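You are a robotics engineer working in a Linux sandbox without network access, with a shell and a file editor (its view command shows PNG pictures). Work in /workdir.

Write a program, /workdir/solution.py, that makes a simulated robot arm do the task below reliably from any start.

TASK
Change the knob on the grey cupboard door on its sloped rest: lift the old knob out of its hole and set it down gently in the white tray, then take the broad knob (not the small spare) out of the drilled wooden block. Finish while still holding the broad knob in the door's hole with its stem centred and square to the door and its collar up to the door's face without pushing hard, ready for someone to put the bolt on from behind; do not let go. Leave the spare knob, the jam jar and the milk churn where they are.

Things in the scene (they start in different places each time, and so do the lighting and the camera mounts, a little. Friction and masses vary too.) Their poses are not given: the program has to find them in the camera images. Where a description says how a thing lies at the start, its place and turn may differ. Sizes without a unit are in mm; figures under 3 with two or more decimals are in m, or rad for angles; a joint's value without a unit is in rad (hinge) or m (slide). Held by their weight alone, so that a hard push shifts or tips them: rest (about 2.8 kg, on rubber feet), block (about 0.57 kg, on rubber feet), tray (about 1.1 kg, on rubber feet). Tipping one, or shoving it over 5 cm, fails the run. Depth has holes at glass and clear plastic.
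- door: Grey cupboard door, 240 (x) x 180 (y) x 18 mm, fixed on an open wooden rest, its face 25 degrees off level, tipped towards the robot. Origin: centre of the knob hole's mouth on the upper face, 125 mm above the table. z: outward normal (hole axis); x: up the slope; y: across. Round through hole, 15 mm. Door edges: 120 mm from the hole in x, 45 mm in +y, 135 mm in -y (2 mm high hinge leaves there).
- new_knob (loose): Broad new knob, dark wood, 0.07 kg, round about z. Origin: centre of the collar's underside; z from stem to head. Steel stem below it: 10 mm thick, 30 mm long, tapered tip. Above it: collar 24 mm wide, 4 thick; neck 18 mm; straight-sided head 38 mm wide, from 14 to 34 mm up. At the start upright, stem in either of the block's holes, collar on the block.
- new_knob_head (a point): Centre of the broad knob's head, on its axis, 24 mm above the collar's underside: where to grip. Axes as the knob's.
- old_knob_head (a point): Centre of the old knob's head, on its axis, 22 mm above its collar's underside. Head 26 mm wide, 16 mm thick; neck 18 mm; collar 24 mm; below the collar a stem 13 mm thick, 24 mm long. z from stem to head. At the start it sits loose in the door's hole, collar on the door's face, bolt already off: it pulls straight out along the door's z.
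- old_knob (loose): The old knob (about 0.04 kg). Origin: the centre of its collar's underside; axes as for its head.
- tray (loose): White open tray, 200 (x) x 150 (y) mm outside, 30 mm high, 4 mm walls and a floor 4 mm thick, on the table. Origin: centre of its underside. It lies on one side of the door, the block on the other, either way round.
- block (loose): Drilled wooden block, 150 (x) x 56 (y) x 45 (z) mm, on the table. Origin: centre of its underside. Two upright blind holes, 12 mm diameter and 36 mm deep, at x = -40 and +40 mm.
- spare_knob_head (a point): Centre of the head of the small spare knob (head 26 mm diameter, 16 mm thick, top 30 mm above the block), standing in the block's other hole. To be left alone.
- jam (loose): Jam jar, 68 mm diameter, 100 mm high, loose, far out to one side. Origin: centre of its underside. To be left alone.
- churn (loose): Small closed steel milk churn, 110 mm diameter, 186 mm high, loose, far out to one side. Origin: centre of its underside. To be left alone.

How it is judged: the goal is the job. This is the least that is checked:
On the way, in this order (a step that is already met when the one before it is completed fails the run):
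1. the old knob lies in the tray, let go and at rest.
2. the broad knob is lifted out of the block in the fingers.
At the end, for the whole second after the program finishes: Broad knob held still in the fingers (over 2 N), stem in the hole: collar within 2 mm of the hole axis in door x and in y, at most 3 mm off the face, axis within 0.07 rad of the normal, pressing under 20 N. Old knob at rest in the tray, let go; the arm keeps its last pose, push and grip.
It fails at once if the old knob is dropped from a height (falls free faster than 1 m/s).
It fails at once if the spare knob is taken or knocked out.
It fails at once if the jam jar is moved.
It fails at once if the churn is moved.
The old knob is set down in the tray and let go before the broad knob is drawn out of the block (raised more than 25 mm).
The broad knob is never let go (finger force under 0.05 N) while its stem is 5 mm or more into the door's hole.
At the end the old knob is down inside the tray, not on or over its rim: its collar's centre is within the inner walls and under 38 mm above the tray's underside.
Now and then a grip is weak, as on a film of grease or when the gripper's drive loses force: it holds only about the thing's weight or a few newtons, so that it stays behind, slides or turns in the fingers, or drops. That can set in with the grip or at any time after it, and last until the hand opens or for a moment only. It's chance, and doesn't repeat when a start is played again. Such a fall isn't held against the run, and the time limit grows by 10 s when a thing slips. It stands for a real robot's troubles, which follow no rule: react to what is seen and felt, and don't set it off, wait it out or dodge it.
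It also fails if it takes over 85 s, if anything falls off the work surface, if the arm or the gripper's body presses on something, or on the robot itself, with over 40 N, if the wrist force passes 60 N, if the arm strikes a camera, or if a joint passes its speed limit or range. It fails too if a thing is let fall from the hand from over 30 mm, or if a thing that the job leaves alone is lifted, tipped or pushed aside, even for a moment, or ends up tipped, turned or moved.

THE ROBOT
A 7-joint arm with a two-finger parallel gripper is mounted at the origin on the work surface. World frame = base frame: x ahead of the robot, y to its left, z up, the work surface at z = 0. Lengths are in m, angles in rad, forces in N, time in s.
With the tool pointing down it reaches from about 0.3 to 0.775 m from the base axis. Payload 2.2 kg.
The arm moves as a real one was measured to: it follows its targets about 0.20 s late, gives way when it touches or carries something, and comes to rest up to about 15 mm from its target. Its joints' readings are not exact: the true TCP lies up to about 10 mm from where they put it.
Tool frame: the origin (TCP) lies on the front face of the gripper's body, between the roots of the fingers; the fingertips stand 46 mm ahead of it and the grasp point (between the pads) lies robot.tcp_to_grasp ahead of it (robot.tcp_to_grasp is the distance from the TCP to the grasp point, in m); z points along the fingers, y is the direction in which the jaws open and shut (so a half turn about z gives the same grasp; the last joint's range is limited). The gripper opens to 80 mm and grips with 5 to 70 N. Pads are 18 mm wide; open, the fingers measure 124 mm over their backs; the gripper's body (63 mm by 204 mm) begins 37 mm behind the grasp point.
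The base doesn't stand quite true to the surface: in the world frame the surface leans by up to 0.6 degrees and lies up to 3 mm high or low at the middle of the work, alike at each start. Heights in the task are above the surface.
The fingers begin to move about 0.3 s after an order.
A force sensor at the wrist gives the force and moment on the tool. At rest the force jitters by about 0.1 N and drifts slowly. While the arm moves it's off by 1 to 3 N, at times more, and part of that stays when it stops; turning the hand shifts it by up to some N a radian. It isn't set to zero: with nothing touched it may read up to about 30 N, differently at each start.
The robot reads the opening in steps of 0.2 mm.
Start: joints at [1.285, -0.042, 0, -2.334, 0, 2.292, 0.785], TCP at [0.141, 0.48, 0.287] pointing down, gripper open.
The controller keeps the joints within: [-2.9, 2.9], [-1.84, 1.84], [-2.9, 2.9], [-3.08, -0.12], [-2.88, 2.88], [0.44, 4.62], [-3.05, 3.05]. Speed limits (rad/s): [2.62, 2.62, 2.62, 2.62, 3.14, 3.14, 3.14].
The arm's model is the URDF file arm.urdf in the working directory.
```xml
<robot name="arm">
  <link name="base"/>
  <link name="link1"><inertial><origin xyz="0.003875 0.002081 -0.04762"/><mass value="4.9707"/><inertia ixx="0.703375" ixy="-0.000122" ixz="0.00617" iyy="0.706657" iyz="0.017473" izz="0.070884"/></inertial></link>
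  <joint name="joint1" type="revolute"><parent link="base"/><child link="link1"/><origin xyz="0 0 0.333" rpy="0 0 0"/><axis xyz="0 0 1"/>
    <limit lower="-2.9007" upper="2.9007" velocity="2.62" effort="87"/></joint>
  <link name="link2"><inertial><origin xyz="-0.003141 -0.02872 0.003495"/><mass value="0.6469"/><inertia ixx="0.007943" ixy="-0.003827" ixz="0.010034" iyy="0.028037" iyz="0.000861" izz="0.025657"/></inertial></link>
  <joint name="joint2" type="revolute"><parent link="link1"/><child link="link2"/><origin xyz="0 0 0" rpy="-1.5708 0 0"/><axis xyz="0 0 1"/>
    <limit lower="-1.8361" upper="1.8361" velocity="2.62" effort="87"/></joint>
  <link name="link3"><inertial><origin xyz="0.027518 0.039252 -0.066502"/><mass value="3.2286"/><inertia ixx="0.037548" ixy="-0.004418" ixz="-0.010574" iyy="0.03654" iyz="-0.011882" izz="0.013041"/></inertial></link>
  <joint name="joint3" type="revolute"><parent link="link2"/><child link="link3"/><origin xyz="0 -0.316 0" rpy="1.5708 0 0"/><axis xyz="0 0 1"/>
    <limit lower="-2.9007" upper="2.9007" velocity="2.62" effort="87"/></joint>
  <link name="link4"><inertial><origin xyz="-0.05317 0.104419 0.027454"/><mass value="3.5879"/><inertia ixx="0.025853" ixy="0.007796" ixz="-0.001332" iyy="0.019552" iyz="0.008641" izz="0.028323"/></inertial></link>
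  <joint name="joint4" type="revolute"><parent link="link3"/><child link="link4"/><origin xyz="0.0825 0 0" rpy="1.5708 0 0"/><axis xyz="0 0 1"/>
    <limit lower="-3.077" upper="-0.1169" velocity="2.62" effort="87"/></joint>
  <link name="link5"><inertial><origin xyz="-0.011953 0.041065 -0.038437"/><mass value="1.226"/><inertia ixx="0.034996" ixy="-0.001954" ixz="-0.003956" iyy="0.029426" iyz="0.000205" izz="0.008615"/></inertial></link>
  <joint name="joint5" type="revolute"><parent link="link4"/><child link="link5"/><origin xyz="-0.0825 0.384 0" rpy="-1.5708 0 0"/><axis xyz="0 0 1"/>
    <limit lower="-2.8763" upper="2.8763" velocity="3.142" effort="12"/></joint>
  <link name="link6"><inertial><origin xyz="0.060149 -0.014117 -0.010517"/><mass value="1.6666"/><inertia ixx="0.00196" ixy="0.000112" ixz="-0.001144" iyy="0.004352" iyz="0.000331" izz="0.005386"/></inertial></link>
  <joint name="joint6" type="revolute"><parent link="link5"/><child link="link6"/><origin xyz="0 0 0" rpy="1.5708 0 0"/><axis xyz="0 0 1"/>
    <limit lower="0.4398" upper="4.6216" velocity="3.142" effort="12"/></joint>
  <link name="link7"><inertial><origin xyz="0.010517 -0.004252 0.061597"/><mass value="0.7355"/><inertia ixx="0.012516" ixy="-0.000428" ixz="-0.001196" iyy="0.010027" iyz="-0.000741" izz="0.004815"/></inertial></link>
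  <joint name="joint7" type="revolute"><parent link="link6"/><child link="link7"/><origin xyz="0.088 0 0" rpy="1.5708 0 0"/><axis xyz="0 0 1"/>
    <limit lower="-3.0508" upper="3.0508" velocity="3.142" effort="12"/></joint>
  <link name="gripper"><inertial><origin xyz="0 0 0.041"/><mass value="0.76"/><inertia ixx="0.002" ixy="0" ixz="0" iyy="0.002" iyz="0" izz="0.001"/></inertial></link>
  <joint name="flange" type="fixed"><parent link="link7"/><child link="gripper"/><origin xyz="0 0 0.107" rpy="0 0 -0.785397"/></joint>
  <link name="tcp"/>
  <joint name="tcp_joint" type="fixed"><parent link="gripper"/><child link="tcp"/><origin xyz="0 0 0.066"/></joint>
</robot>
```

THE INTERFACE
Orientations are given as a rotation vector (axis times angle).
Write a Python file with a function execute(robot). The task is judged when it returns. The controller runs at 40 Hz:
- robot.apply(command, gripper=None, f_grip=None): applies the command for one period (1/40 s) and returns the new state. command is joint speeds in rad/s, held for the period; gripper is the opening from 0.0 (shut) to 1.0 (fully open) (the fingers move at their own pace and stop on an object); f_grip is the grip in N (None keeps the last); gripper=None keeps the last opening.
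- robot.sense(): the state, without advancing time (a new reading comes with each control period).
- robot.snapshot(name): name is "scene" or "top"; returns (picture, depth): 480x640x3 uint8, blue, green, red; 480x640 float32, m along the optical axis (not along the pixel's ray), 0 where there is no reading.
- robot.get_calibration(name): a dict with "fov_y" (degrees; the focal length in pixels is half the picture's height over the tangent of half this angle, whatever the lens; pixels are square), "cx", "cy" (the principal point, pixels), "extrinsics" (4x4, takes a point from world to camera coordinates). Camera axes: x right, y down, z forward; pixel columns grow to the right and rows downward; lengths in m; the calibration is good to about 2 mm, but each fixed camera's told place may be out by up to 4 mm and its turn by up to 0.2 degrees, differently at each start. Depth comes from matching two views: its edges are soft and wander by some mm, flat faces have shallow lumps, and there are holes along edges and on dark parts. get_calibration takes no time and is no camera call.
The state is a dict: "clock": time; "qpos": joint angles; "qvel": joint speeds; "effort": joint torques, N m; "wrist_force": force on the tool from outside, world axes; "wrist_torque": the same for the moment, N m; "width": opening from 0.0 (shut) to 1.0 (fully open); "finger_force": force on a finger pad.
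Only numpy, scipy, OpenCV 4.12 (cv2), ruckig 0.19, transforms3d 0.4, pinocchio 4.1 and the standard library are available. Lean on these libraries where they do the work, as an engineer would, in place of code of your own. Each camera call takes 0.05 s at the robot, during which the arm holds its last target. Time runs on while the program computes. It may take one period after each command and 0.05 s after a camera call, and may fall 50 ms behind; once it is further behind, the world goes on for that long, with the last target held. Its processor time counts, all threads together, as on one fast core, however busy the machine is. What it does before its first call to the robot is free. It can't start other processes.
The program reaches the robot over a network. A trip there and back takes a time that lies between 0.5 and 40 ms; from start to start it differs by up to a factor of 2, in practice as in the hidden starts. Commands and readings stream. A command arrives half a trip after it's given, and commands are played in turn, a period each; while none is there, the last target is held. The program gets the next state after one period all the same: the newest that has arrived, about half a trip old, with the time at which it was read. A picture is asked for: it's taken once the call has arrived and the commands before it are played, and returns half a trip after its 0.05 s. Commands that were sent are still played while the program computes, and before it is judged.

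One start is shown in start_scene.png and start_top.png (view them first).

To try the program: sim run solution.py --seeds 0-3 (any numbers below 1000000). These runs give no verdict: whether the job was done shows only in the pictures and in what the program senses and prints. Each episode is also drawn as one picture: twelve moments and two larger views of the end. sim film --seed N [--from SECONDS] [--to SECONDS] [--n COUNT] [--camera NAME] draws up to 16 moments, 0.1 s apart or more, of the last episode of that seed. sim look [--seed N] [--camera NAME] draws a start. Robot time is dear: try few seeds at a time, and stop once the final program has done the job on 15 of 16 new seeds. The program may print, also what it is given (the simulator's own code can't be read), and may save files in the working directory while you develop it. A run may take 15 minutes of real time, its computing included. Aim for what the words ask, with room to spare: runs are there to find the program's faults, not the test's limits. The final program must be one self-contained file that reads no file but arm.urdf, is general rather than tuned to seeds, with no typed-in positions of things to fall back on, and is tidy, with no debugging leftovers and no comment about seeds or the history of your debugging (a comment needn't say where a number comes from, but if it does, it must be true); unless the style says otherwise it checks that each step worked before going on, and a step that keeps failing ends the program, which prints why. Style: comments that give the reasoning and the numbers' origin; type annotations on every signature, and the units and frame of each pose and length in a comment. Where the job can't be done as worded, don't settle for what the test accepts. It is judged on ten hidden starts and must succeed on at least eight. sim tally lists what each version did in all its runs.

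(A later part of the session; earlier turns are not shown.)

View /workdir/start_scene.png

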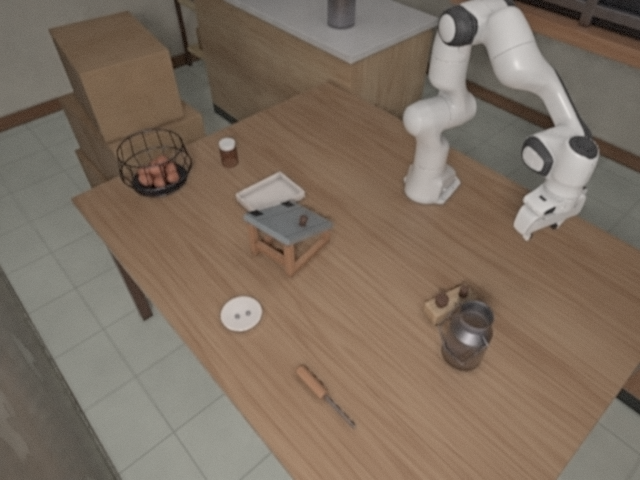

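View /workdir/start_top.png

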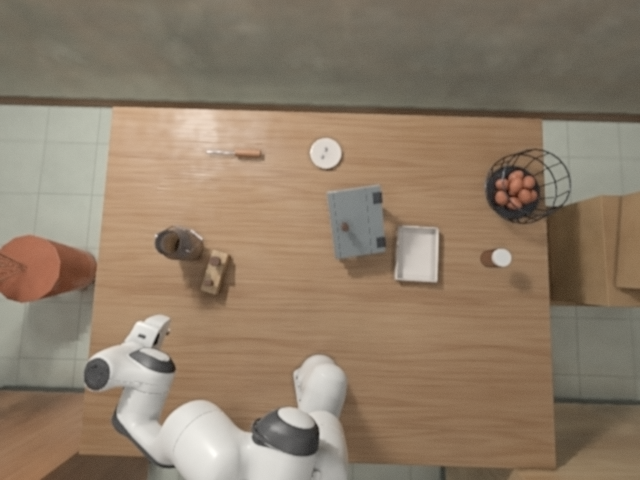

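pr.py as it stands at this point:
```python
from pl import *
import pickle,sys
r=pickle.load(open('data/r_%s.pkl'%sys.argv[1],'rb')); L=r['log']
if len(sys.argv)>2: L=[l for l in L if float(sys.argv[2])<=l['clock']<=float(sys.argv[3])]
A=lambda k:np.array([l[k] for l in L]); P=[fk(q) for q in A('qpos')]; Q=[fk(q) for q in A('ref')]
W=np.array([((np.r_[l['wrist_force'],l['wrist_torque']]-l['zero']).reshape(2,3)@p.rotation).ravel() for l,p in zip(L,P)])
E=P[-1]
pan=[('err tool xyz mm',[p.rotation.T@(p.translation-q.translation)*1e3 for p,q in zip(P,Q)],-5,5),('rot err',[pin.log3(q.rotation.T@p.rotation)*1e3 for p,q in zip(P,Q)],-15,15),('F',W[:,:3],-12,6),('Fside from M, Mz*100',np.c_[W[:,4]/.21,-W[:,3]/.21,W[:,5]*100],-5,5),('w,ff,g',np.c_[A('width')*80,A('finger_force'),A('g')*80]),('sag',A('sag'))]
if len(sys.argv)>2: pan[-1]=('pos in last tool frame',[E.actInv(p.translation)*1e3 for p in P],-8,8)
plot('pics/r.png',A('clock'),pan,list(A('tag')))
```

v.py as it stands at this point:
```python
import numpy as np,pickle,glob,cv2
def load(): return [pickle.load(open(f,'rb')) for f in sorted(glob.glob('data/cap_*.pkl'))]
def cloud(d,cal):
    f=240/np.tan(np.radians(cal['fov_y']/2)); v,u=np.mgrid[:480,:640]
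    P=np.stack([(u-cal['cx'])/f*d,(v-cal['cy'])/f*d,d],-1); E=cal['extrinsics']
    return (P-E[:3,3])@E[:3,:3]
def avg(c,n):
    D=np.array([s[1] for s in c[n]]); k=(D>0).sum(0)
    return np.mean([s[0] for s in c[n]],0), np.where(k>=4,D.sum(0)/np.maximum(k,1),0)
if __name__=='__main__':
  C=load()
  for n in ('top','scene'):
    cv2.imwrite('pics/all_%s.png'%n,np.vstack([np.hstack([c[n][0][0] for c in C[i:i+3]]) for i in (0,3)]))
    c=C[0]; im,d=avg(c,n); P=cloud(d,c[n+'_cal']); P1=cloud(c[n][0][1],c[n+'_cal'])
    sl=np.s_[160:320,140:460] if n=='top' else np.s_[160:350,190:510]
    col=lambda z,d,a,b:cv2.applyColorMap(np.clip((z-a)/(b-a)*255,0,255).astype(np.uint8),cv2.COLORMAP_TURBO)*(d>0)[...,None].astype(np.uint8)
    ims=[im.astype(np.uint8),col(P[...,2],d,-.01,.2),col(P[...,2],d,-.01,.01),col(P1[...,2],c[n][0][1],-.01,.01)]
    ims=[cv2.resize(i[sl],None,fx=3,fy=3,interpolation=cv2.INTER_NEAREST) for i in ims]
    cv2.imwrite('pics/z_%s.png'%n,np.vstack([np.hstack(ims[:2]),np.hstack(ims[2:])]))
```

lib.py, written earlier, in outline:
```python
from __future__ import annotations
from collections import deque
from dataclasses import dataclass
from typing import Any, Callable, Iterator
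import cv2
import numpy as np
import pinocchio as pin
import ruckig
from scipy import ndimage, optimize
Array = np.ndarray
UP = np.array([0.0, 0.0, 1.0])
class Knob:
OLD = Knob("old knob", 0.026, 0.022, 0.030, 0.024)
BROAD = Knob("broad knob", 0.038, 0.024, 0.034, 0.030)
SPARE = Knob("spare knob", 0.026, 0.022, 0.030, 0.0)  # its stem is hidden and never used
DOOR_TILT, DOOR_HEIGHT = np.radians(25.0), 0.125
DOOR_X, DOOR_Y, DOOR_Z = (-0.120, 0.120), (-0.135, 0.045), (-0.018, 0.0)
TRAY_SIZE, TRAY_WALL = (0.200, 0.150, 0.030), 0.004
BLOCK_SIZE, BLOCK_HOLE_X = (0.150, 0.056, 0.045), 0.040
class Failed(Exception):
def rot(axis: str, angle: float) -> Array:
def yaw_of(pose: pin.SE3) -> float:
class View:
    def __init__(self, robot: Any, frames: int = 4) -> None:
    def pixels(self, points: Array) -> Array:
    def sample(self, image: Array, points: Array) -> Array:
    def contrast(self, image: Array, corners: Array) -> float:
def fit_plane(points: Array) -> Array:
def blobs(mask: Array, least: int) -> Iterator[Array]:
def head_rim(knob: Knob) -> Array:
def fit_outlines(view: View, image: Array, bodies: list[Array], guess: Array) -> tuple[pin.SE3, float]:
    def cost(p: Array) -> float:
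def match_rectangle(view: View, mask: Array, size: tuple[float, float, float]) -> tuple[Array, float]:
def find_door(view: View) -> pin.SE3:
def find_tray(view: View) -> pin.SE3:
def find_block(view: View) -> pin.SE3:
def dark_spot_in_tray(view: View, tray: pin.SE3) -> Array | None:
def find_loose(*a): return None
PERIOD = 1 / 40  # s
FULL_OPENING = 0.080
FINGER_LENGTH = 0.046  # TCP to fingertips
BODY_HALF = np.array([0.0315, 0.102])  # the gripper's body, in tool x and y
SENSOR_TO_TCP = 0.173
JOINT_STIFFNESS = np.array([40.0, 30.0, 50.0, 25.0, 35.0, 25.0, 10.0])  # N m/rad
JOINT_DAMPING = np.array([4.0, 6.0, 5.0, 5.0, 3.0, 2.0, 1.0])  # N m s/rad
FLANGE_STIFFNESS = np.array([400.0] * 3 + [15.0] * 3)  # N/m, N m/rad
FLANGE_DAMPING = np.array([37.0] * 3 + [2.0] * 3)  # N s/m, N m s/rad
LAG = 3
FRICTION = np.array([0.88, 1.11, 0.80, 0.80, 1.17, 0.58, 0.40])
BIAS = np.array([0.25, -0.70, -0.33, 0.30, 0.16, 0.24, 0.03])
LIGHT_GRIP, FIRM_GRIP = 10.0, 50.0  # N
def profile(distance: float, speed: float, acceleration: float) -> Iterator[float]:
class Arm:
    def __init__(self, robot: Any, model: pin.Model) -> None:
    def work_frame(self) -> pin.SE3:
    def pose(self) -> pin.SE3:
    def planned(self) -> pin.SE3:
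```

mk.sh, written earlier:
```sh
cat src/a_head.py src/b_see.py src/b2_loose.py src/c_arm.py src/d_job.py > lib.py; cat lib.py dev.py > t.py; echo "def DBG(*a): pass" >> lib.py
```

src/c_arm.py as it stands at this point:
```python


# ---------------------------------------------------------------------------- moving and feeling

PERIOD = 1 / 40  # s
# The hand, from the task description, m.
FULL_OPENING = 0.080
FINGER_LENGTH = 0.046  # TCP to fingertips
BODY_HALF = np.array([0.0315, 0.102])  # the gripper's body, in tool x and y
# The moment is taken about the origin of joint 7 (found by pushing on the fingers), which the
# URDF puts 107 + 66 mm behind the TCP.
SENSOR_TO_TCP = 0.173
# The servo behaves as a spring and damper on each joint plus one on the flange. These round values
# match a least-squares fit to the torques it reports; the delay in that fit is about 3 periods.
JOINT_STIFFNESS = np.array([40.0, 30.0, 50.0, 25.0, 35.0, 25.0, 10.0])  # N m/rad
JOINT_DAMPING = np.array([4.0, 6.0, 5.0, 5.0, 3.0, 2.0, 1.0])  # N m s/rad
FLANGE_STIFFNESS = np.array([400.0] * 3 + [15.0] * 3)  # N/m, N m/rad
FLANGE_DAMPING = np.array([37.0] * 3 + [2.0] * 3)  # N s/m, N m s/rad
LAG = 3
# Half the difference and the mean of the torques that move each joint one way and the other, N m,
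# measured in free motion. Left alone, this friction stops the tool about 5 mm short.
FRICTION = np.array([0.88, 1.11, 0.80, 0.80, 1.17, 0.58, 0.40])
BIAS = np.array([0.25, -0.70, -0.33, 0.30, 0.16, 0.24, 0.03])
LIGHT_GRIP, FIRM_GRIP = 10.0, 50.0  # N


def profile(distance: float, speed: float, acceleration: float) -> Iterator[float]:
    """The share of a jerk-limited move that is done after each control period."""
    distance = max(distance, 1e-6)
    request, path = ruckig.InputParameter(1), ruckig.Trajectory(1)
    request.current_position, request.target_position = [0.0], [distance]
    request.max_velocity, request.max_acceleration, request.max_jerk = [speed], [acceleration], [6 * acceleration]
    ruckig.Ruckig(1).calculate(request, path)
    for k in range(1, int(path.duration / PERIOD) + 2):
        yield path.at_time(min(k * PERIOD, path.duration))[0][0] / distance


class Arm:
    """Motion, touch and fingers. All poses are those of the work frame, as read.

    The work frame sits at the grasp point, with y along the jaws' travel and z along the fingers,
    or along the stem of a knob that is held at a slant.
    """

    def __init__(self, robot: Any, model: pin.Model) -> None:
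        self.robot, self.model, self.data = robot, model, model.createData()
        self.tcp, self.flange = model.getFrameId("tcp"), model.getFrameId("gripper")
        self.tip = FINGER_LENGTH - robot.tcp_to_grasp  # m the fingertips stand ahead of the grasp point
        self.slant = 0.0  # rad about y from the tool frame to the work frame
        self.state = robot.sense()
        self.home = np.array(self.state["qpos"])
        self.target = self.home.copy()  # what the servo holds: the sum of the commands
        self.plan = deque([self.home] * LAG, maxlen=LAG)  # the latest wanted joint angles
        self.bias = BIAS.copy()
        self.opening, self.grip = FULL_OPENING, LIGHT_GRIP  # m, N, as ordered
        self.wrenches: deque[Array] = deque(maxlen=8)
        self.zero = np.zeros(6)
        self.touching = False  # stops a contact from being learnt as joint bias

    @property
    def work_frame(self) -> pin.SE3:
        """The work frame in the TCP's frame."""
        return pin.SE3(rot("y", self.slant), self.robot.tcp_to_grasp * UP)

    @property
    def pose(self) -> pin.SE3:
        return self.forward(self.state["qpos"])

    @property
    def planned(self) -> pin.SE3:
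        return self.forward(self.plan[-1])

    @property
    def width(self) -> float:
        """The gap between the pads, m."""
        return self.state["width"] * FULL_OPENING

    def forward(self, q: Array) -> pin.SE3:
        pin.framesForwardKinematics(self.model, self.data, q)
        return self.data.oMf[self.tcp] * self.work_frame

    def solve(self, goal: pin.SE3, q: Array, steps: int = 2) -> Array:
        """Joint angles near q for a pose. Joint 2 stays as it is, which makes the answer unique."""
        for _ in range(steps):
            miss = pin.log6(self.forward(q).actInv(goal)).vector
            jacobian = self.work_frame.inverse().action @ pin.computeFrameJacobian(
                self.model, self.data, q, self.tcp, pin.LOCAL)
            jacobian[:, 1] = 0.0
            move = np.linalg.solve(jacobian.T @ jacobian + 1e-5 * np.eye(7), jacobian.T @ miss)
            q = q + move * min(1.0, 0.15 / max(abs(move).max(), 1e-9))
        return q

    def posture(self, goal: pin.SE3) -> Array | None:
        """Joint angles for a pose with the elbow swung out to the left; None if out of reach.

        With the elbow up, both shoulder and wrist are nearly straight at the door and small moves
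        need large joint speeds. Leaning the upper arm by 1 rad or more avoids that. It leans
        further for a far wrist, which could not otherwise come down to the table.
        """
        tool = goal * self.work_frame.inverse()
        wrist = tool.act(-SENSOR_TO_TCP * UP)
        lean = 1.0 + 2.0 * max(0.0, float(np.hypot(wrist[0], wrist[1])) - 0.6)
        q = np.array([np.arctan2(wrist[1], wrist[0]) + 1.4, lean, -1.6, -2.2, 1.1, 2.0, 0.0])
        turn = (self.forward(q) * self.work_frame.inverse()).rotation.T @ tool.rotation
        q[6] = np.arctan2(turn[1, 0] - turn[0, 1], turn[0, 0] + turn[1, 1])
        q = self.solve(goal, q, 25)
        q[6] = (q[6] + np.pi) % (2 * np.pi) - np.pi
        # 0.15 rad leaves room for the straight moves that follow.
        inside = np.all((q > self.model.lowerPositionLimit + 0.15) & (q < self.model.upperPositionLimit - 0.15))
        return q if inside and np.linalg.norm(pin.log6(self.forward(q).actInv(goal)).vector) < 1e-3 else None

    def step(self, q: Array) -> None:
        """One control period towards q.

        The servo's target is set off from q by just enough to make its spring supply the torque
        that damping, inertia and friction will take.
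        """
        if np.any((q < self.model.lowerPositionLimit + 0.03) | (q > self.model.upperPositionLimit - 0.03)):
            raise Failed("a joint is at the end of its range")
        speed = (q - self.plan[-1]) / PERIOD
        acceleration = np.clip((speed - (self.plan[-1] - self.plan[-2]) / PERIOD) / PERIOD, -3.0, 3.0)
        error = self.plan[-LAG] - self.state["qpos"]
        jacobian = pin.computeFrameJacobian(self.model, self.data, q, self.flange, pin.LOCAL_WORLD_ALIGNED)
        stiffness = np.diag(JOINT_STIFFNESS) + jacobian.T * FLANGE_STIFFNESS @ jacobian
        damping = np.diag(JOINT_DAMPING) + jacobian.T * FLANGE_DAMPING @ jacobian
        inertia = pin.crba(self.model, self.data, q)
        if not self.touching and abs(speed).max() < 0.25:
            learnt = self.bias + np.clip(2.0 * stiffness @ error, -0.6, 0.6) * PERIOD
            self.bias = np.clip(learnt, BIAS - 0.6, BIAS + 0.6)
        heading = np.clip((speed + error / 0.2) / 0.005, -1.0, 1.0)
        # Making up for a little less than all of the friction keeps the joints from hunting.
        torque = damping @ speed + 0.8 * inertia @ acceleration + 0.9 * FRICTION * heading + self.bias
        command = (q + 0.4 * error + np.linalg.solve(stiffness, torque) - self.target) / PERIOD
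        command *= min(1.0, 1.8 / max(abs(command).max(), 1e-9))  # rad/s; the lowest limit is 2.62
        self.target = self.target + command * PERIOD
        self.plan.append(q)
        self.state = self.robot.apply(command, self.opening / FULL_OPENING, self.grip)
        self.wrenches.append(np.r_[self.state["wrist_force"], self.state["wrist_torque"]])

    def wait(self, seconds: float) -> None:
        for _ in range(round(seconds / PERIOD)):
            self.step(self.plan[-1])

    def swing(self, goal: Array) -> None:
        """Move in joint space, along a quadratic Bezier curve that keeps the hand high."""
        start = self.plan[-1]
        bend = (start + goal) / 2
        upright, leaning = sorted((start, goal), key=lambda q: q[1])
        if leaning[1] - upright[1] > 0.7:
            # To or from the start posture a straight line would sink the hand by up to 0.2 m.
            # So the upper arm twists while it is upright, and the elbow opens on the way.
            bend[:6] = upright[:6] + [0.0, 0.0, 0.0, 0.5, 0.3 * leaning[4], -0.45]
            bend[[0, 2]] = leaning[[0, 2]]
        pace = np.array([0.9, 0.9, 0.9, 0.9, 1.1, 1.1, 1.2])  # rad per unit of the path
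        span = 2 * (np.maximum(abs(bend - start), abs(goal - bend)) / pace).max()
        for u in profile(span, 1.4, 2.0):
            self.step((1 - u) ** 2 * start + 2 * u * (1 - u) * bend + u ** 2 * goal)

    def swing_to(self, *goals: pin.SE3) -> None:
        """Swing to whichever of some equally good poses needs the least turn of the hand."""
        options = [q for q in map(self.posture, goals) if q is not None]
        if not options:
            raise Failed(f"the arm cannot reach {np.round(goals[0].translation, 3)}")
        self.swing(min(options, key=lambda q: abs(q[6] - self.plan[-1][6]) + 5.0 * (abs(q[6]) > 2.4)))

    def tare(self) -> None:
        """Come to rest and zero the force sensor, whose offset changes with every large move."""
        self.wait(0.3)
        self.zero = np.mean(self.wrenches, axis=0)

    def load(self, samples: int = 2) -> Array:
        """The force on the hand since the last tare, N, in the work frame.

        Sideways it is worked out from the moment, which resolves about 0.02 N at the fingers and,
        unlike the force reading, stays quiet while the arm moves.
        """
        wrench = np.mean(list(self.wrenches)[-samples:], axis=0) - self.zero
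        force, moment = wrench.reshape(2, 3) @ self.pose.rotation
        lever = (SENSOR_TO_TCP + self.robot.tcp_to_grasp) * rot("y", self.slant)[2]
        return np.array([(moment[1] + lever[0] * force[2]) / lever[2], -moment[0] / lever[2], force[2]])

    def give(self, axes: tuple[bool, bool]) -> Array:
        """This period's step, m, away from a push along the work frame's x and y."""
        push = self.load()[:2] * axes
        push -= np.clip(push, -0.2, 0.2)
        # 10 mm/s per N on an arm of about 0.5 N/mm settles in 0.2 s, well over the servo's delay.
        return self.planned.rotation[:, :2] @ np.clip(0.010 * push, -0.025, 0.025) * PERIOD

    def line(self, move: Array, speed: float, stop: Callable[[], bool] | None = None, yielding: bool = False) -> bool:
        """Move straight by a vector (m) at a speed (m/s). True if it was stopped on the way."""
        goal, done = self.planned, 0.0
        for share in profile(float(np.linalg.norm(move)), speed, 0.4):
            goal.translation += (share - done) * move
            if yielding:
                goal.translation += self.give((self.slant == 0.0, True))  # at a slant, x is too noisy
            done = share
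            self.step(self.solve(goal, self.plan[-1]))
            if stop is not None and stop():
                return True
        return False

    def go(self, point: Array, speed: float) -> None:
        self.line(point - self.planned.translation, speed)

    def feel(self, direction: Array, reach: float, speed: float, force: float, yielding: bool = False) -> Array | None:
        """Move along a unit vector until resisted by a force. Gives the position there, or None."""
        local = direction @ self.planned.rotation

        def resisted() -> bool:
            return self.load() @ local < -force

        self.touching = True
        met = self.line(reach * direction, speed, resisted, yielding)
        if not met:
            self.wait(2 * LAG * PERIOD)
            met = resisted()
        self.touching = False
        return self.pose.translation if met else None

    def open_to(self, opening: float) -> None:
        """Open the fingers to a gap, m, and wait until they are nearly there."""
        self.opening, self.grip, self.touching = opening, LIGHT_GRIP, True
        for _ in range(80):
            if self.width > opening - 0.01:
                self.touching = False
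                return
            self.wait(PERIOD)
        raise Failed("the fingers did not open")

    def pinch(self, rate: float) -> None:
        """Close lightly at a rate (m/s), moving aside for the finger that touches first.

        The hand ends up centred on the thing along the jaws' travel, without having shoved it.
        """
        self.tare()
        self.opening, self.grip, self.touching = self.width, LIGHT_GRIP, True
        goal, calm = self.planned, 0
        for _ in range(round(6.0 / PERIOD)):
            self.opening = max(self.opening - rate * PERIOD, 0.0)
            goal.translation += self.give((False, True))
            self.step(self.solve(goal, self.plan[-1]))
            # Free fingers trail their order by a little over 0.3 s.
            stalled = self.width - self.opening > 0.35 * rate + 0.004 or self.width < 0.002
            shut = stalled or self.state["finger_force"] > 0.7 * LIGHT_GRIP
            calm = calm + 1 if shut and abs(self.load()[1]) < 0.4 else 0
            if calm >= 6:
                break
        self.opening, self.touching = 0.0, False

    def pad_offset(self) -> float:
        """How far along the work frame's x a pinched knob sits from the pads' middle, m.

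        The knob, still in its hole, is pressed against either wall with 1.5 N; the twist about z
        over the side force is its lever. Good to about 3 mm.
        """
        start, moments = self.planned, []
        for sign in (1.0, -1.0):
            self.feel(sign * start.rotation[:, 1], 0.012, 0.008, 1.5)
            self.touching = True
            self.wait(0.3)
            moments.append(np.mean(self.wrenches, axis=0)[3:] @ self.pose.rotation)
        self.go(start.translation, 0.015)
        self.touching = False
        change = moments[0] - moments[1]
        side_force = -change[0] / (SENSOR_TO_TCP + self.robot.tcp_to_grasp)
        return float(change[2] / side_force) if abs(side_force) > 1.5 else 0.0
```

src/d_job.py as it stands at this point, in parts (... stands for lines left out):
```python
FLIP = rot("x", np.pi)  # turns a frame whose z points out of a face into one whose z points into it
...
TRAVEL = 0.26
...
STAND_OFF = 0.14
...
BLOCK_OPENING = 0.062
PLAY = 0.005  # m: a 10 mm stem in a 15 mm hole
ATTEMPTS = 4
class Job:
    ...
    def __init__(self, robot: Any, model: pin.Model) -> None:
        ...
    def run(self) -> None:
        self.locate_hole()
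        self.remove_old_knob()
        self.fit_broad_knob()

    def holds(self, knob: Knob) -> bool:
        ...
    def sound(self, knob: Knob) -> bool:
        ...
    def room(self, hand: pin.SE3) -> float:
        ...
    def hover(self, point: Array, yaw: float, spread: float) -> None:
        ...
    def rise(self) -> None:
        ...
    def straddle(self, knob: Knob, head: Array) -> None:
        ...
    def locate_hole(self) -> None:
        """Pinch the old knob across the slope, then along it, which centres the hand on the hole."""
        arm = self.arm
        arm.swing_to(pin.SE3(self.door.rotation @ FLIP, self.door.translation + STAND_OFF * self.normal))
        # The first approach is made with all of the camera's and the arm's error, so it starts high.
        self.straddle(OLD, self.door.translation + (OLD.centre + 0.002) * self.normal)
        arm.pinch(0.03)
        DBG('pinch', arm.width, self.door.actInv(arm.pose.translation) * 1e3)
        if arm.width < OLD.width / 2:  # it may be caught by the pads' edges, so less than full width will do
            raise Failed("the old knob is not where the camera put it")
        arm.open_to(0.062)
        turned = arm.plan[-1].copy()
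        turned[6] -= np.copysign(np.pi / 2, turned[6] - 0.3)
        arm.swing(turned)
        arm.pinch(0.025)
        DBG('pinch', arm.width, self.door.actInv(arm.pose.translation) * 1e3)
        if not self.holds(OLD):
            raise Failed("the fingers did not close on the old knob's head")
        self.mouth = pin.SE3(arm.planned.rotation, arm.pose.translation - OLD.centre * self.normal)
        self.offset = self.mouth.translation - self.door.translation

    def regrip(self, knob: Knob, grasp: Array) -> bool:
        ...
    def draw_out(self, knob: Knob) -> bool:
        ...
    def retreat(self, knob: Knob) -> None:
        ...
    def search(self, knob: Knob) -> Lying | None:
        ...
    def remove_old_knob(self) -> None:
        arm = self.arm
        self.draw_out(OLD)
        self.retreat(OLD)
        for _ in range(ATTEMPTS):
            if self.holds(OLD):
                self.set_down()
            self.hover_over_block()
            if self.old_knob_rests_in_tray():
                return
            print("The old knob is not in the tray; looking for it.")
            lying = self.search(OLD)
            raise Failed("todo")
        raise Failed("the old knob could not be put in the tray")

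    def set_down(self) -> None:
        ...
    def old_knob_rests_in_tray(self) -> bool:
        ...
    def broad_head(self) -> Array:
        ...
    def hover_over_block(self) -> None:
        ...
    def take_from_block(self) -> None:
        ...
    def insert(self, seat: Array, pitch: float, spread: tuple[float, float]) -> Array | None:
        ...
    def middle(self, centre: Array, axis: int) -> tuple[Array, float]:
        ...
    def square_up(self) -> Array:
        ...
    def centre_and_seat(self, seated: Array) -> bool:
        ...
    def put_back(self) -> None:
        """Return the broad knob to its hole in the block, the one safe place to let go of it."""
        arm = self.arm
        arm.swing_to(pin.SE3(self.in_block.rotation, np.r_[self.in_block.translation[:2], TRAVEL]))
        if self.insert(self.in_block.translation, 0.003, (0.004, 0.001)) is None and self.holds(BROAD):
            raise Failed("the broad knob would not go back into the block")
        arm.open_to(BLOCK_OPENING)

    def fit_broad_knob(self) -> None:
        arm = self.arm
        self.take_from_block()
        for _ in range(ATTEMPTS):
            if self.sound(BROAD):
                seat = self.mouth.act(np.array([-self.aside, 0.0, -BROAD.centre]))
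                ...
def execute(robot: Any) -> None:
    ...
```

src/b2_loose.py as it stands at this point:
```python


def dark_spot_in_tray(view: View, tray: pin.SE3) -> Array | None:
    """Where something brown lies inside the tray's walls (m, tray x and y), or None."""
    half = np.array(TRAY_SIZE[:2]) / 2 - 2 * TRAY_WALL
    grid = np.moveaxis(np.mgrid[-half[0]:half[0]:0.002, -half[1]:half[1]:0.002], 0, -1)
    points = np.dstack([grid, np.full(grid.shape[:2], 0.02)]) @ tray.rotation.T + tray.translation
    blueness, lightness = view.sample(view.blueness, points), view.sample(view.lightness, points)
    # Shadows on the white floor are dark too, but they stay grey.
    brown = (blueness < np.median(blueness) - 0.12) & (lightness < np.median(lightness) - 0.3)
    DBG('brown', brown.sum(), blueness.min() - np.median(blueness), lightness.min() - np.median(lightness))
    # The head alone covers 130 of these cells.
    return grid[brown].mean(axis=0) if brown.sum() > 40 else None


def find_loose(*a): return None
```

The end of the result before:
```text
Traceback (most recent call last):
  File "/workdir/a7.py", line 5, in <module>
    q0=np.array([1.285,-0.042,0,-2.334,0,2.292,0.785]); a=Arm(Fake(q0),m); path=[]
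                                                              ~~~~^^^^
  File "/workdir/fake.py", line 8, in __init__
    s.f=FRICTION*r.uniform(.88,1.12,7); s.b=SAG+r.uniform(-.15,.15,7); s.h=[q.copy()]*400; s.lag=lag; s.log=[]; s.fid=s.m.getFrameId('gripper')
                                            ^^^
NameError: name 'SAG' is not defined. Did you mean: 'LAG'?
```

```bash
cd /workdir; sed -i 's/SAG/BIAS/' fake.py; python a7.py
```

```text
[[0.25 1.03 3.15 0.29]
 [0.14 0.54 1.3  0.29]
 [0.25 0.81 1.12 0.29]
 [0.03 0.54 1.88 0.32]
 [0.26 0.87 1.27 0.32]
 [0.03 0.54 1.88 0.33]
 [0.25 0.73 1.1  0.29]
 [0.25 1.05 3.3  0.33]]
[[0.25 1.09 4.05 0.74]
 [0.14 0.78 1.3  0.84]
 [0.25 1.68 2.73 0.84]
 [0.03 0.78 1.88 0.84]
 [0.26 1.68 2.8  0.84]
 [0.03 0.81 1.88 0.84]
 [0.25 1.68 3.12 0.84]
 [0.25 1.2  4.2  0.74]]
```

```bash
cd /workdir; F='^ +(door|tray \[|block \[|room)|drawn'; sim run t.py --seeds 7 | grep -v -E "$F"; sim run t.py --seeds 9-11 | grep -v -E "$F"
```

```text
seed 7: ran (56.15 s, 0.46 s of it while the program computed)
  peaks (forces smoothed over 0.04 s; joint_speed as a share of its limit): {'wrist_N': 13.56, 'joint_speed': 0.55}
  printed:
       pinch 0.0255 [ 0.0541  1.9237 29.0727]
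       pinch 0.0257 [ 6.6389  0.6884 29.3411]
       floor [-0.0029 -0.0975 -2.582 ] 0.0249 49.847
       brown 82 -0.2337 -1.0078
       tray spot [-0.0004  0.0052]
       brown 80 -0.2354 -1.0014
       tray spot [-0.0001  0.0052]
       block pinch 0.0376 [1.2396 0.7398 0.4794] 0.0006
       poke [0. 0.] 28.2834 False [-0.1757  0.9489 -3.1996]
       poke [-4.  0.] -1.3161 False [-0.3787  1.0054 -4.6403]
       play 0 4.0946 [ -5.2996  -0.0798 -24.6839]
       play 1 5.1067 [ -5.2996  -2.1595 -24.6839]
       play 0 5.3492 [ -5.291   -2.1595 -24.6839]
       end [ 0.2766 -0.2095  1.835 ] 2.4514 49.9982
    Done: stem 0.3 mm from the hole's felt centre, play 5.3 mm, collar pressing 2.5 N, grip 50 N.
    log 2838
1 run
seed 9: ran (55.67 s, 0.41 s of it while the program computed)
  peaks (forces smoothed over 0.04 s; joint_speed as a share of its limit): {'wrist_N': 10.26, 'joint_speed': 0.55}
  printed:
       pinch 0.0255 [-0.6254 -2.4602 31.274 ]
       pinch 0.0255 [-0.3179 -2.1621 31.1394]
       floor [0.1004 0.1844 3.1128] 0.0249 50.0006
       brown 112 -0.31 -0.9479
       tray spot [ 0.0019 -0.007 ]
       brown 111 -0.3059 -0.9804
       tray spot [ 0.0018 -0.0069]
       block pinch 0.0377 [ 2.6611  0.0984 -1.6773] -0.0052
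       poke [0. 0.] 0.0513 False [-0.796   0.164  -3.0511]
       play 0 5.3397 [  4.8339   0.0514 -26.0513]
       play 1 4.7779 [  4.8339   0.5264 -26.0513]
       play 0 5.333 [  4.8585   0.5264 -26.0513]
       end [ 0.2563 -0.2102  1.9743] 2.762 49.8496
    Done: stem 0.3 mm from the hole's felt centre, play 5.3 mm, collar pressing 2.8 N, grip 50 N.
    log 1476
seed 10: ran (56.16 s, 0.42 s of it while the program computed)
  peaks (forces smoothed over 0.04 s; joint_speed as a share of its limit): {'wrist_N': 11.3, 'joint_speed': 0.55}
  printed:
       pinch 0.0255 [ 0.3123  1.3428 30.045 ]
       pinch 0.0255 [ 4.7285  0.7092 30.2407]
       floor [ 0.1528 -0.2396 -2.8712] 0.0249 50.0022
       brown 52 -0.1938 -0.7666
       tray spot [0.0004 0.0057]
       brown 53 -0.1909 -0.7701
       tray spot [0.0003 0.0057]
       block pinch 0.0376 [1.043  0.8809 1.0721] -0.001
       poke [0. 0.] 28.5186 False [-0.5952  0.9818 -4.5691]
       poke [-4.  0.] -1.1064 False [-0.5617  0.5628 -3.9256]
       play 0 4.08 [ -4.5296   0.2879 -24.8936]
       play 1 5.1192 [ -4.5296  -1.5222 -24.8936]
       play 0 5.2415 [ -4.5276  -1.5222 -24.8936]
       end [0.3142 0.0431 1.8502] 2.4369 49.9983
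    Done: stem 0.3 mm from the hole's felt centre, play 5.2 mm, collar pressing 2.4 N, grip 50 N.
    log 6782
seed 11: ran (69.68 s, 0.37 s of it while the program computed)
  peaks (forces smoothed over 0.04 s; joint_speed as a share of its limit): {'wrist_N': 15.15, 'joint_speed': 0.55}
  printed:
       pinch 0.023 [-0.6167  2.7608 25.4126]
       pinch 0.0255 [ 7.7226  2.0342 26.2447]
       floor [0.0171 0.0986 4.5188] 0.0249 50.0
       brown 104 -0.2705 -0.7537
       tray spot [ 0.0034 -0.0029]
       brown 92 -0.2543 -0.7247
       tray spot [ 0.0034 -0.0035]
       block pinch 0.0376 [ 1.626  -0.6557 -2.0444] 0.0066
       block pinch 0.0376 [ 3.6697  5.903  -1.8805] -0.0009
    The grip on the broad knob gave way; taking hold again.
       poke [0. 0.] -0.084 False [-0.6597  0.473  -3.0599]
       play 0 3.699 [  1.406   -0.2603 -25.916 ]
       play 1 5.0177 [  1.406   -2.4422 -25.916 ]
       play 0 5.0119 [  1.2849  -2.4422 -25.916 ]
       end [-0.0409 -0.0522  1.9291] 2.8234 49.9486
    Done: stem 0.1 mm from the hole's felt centre, play 5.0 mm, collar pressing 2.8 N, grip 50 N.
    log 3370
3 run
```

```bash
cd /workdir; python pr.py 3370 32 58; cat > a8.py <<'E'
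import v,pickle,glob
from lib import *
class R:
    def __init__(s,shots,cal): s.s=shots; s.c=cal; s.i=-1
    def snapshot(s,n): s.i+=1; return s.s[s.i%len(s.s)]
    def get_calibration(s,n): return s.c
def stat(view,tray):
    half = np.array(TRAY_SIZE[:2]) / 2 - 2 * TRAY_WALL
    grid = np.moveaxis(np.mgrid[-half[0]:half[0]:0.002, -half[1]:half[1]:0.002], 0, -1)
    points = np.dstack([grid, np.full(grid.shape[:2], 0.02)]) @ tray.rotation.T + tray.translation
    b, l = view.sample(view.blueness, points), view.sample(view.lightness, points); b-=np.median(b); l-=np.median(l)
    return [int(((b<-x)&(l<-y)).sum()) for x,y in((.12,.3),(.08,.3),(.08,.4),(.05,.45))]
if __name__=='__main__':
  e=[]
  for c in v.load():
    V=View(R(c['top'],c['top_cal']),1); e.append(stat(V,find_tray(V)))
  print(np.array(e).T)
  for f in glob.glob('data/r_*'):
    r=pickle.load(open(f,'rb')); S=[s[2] for s in r['shots']]; T=find_tray(View(R(S[:4],r['cal']['top']))); print(stat(View(R(S[4:],r['cal']['top']),1),T))
E
python a8.py
```

View /workdir/pics/r.png

```text
[[ 0  0  0  0  0  0  0  0  0  0  0  0  0  0  0  0  0  0  0  0  0  0  0  0
   0  0  0  0  0  0]
 [ 0  0  0  0  0  0  0  0  0  0  0  0  2  0  0  0  0  0  0  0  0 67  0  0
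   0  0  0  1  0  0]
 [ 0  0  0  0  0  0  0  0  0  0  0  0  2  0  0  0  0  0  0  0  0 59  0  0
   0  0  0  0  0  0]
 [ 4 15  0 16  4  0  0  0  0  3  0  0 24  0  3  0  0  0  0  7  1  8  0 16
  17  0  0 76  0  0]]
[104, 128, 110, 97]
[112, 146, 133, 122]
[74, 118, 101, 97]
[108, 138, 125, 114]
[52, 94, 93, 92]
[82, 131, 121, 203]
[103, 139, 115, 100]
```

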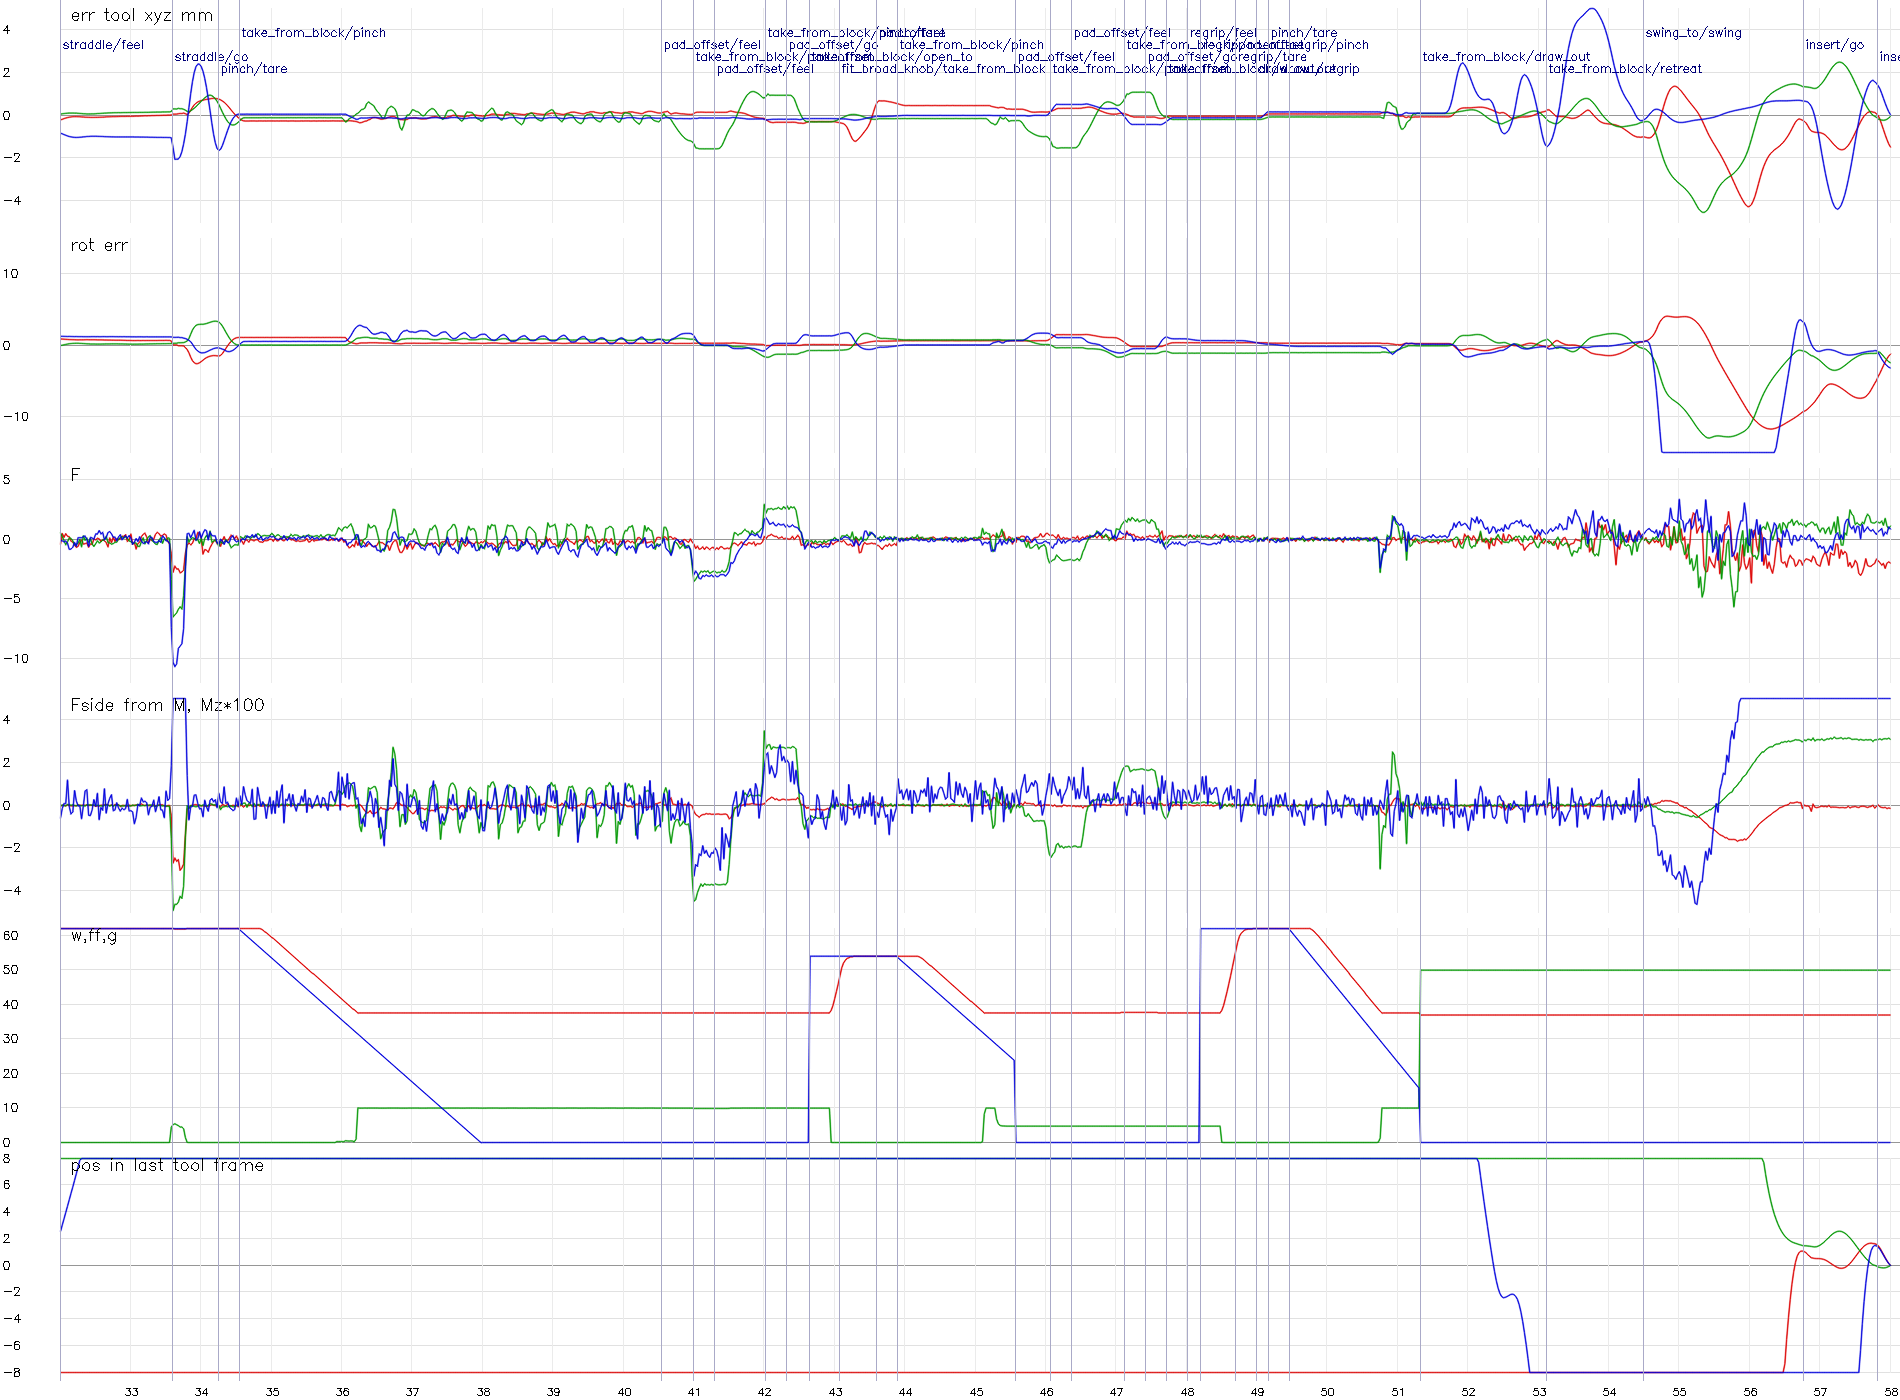

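```bash
cd /workdir; python - <<'E'
s=open('src/c_arm.py').read()
s=s.replace('''        goal, calm = self.planned, 0
''','''        goal, shut_for, calm_for = self.planned, 0, 0  # the last two in periods
''').replace('''            goal.translation += self.give((False, True))
''','''            # Once the thing is clamped the contact is stiff both ways, and the full gain would ring.
            goal.translation += self.give((False, True)) * (0.4 if shut_for else 1.0)
''').replace('''            shut = stalled or self.state["finger_force"] > 0.7 * LIGHT_GRIP
            calm = calm + 1 if shut and abs(self.load()[1]) < 0.4 else 0
            if calm >= 6:
''','''            shut_for = shut_for + 1 if stalled or self.state["finger_force"] > 0.7 * LIGHT_GRIP else 0
            calm_for = calm_for + 1 if shut_for and abs(self.load()[1]) < 0.4 else 0
            if calm_for >= 6 or shut_for >= 50:
''')
s=s.replace('''        for _ in range(round(6.0 / PERIOD)):
            self.opening = max''','''        for _ in range(round(7.0 / PERIOD)):
            self.opening = max''')
s=s.replace('''goal.translation += self.give((self.slant == 0.0, True))  # at a slant, x is too noisy''','''goal.translation += 0.6 * self.give((self.slant == 0.0, True))  # at a slant, x is too noisy''')
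open('src/c_arm.py','w').write(s)
s=open('src/d_job.py').read()
s=s.replace('''"""Pinch the old knob across the slope, then along it, which centres the hand on the hole."""
        arm = self.arm
        arm.swing_to(pin.SE3(self.door.rotation @ FLIP, self.door.translation + STAND_OFF * self.normal))
''','''"""Pinch the old knob along the slope, then across it, which centres the hand on the hole.

        Along comes first because errors in height turn into errors along the slope.
        """
        arm = self.arm
        above = self.door.translation + STAND_OFF * self.normal
        arm.swing_to(*(pin.SE3(self.door.rotation @ rot("z", turn) @ FLIP, above) for turn in (np.pi / 2, -np.pi / 2)))
        along_slope = arm.planned.rotation
''').replace("turned[6] -= np.copysign(np.pi / 2, turned[6] - 0.3)","turned[6] -= np.copysign(np.pi / 2, turned[6])").replace('''        self.mouth = pin.SE3(arm.planned.rotation, arm''','''        # With the jaws along the slope, the new knob's weight will rest on a pad and cannot turn it.
        self.mouth = pin.SE3(along_slope, arm''')
open('src/d_job.py','w').write(s)
s=open('src/b2_loose.py').read().replace("> 40 else","> 25 else").replace("The head alone covers 130 of these cells.","A standing old knob gave 50 to 110 such cells, an empty tray none.")
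open('src/b2_loose.py','w').write(s)
E
sh mk.sh
cat > inj_drop.py <<'E'

_st={}
def FAULT(s,names,g,f):
    import random
    for key,cond in (('old','set_down' in names and 'swing' in names),('new',names[-2:]==['fit_broad_knob','run'] and names[1:4]==['swing','swing_to','fit_broad_knob'])):
        if key not in DROP: continue
        if cond and key not in _st: _st[key]=len(s.log)+DROP[key]
        if key in _st and 0<=len(s.log)-_st[key]<8: return (.036 if key=='old' else .048)/.08,f
    return g,f
E
python - <<'E'
s=open('t.py').read().replace('''            lying = self.search(OLD)
            raise Failed("todo")''','''            lying = self.search(OLD)
            self.hover_over_block(); return''')
open('t2.py','w').write(s+open('inj_drop.py').read()+"DROP={'old':22,'new':8}\n")
E
F='^ +(door|tray \[|block \[|room)'; sim run t2.py --seeds 12-14 | grep -v -E "$F"
```

```text
seed 12: ran (33.48 s, 0.28 s of it while the program computed)
  peaks (forces smoothed over 0.04 s; joint_speed as a share of its limit): {'wrist_N': 13.09, 'joint_speed': 0.55}
  printed:
       pinch 0.0257 [ 5.0529  0.0848 29.1183]
       pinch 0.0255 [ 4.5282 -0.444  28.8863]
       brown 63 -0.2031 -1.0609
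       tray spot [-0.0426  0.0157]
       brown 62 -0.1958 -1.0401
       tray spot [-0.043   0.0161]
    Stopped: the fingers did not close on the broad knob's head.
    log 4081
seed 13: ran (33.07 s, 0.37 s of it while the program computed)
  peaks (forces smoothed over 0.04 s; joint_speed as a share of its limit): {'wrist_N': 13.56, 'joint_speed': 0.55}
  printed:
       pinch 0.0257 [ 4.5384 -0.24   30.1269]
       pinch 0.0255 [ 3.881   0.0616 29.6767]
       brown 84 -0.1985 -0.831
       tray spot [-0.0824  0.0353]
       brown 80 -0.2019 -0.8256
       tray spot [-0.0826  0.0348]
    Stopped: the fingers did not close on the broad knob's head.
    log 0587
seed 14: ran (34.47 s, 0.41 s of it while the program computed)
  peaks (forces smoothed over 0.04 s; joint_speed as a share of its limit): {'wrist_N': 14.53, 'joint_speed': 0.55}
  printed:
       pinch 0.0255 [ 6.1582  0.0703 26.3454]
       pinch 0.0255 [ 6.1642 -4.2067 26.384 ]
       brown 78 -0.225 -0.9958
       tray spot [0.0014 0.0167]
       brown 79 -0.2214 -0.9527
       tray spot [0.0017 0.0166]
    Stopped: the fingers did not close on the broad knob's head.
    log 7883
seed 12 drawn, picture: /workdir/pics/film_46_12.png
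seed 13 drawn, picture: /workdir/pics/film_46_13.png
seed 14 drawn, picture: /workdir/pics/film_46_14.png
3 run
```

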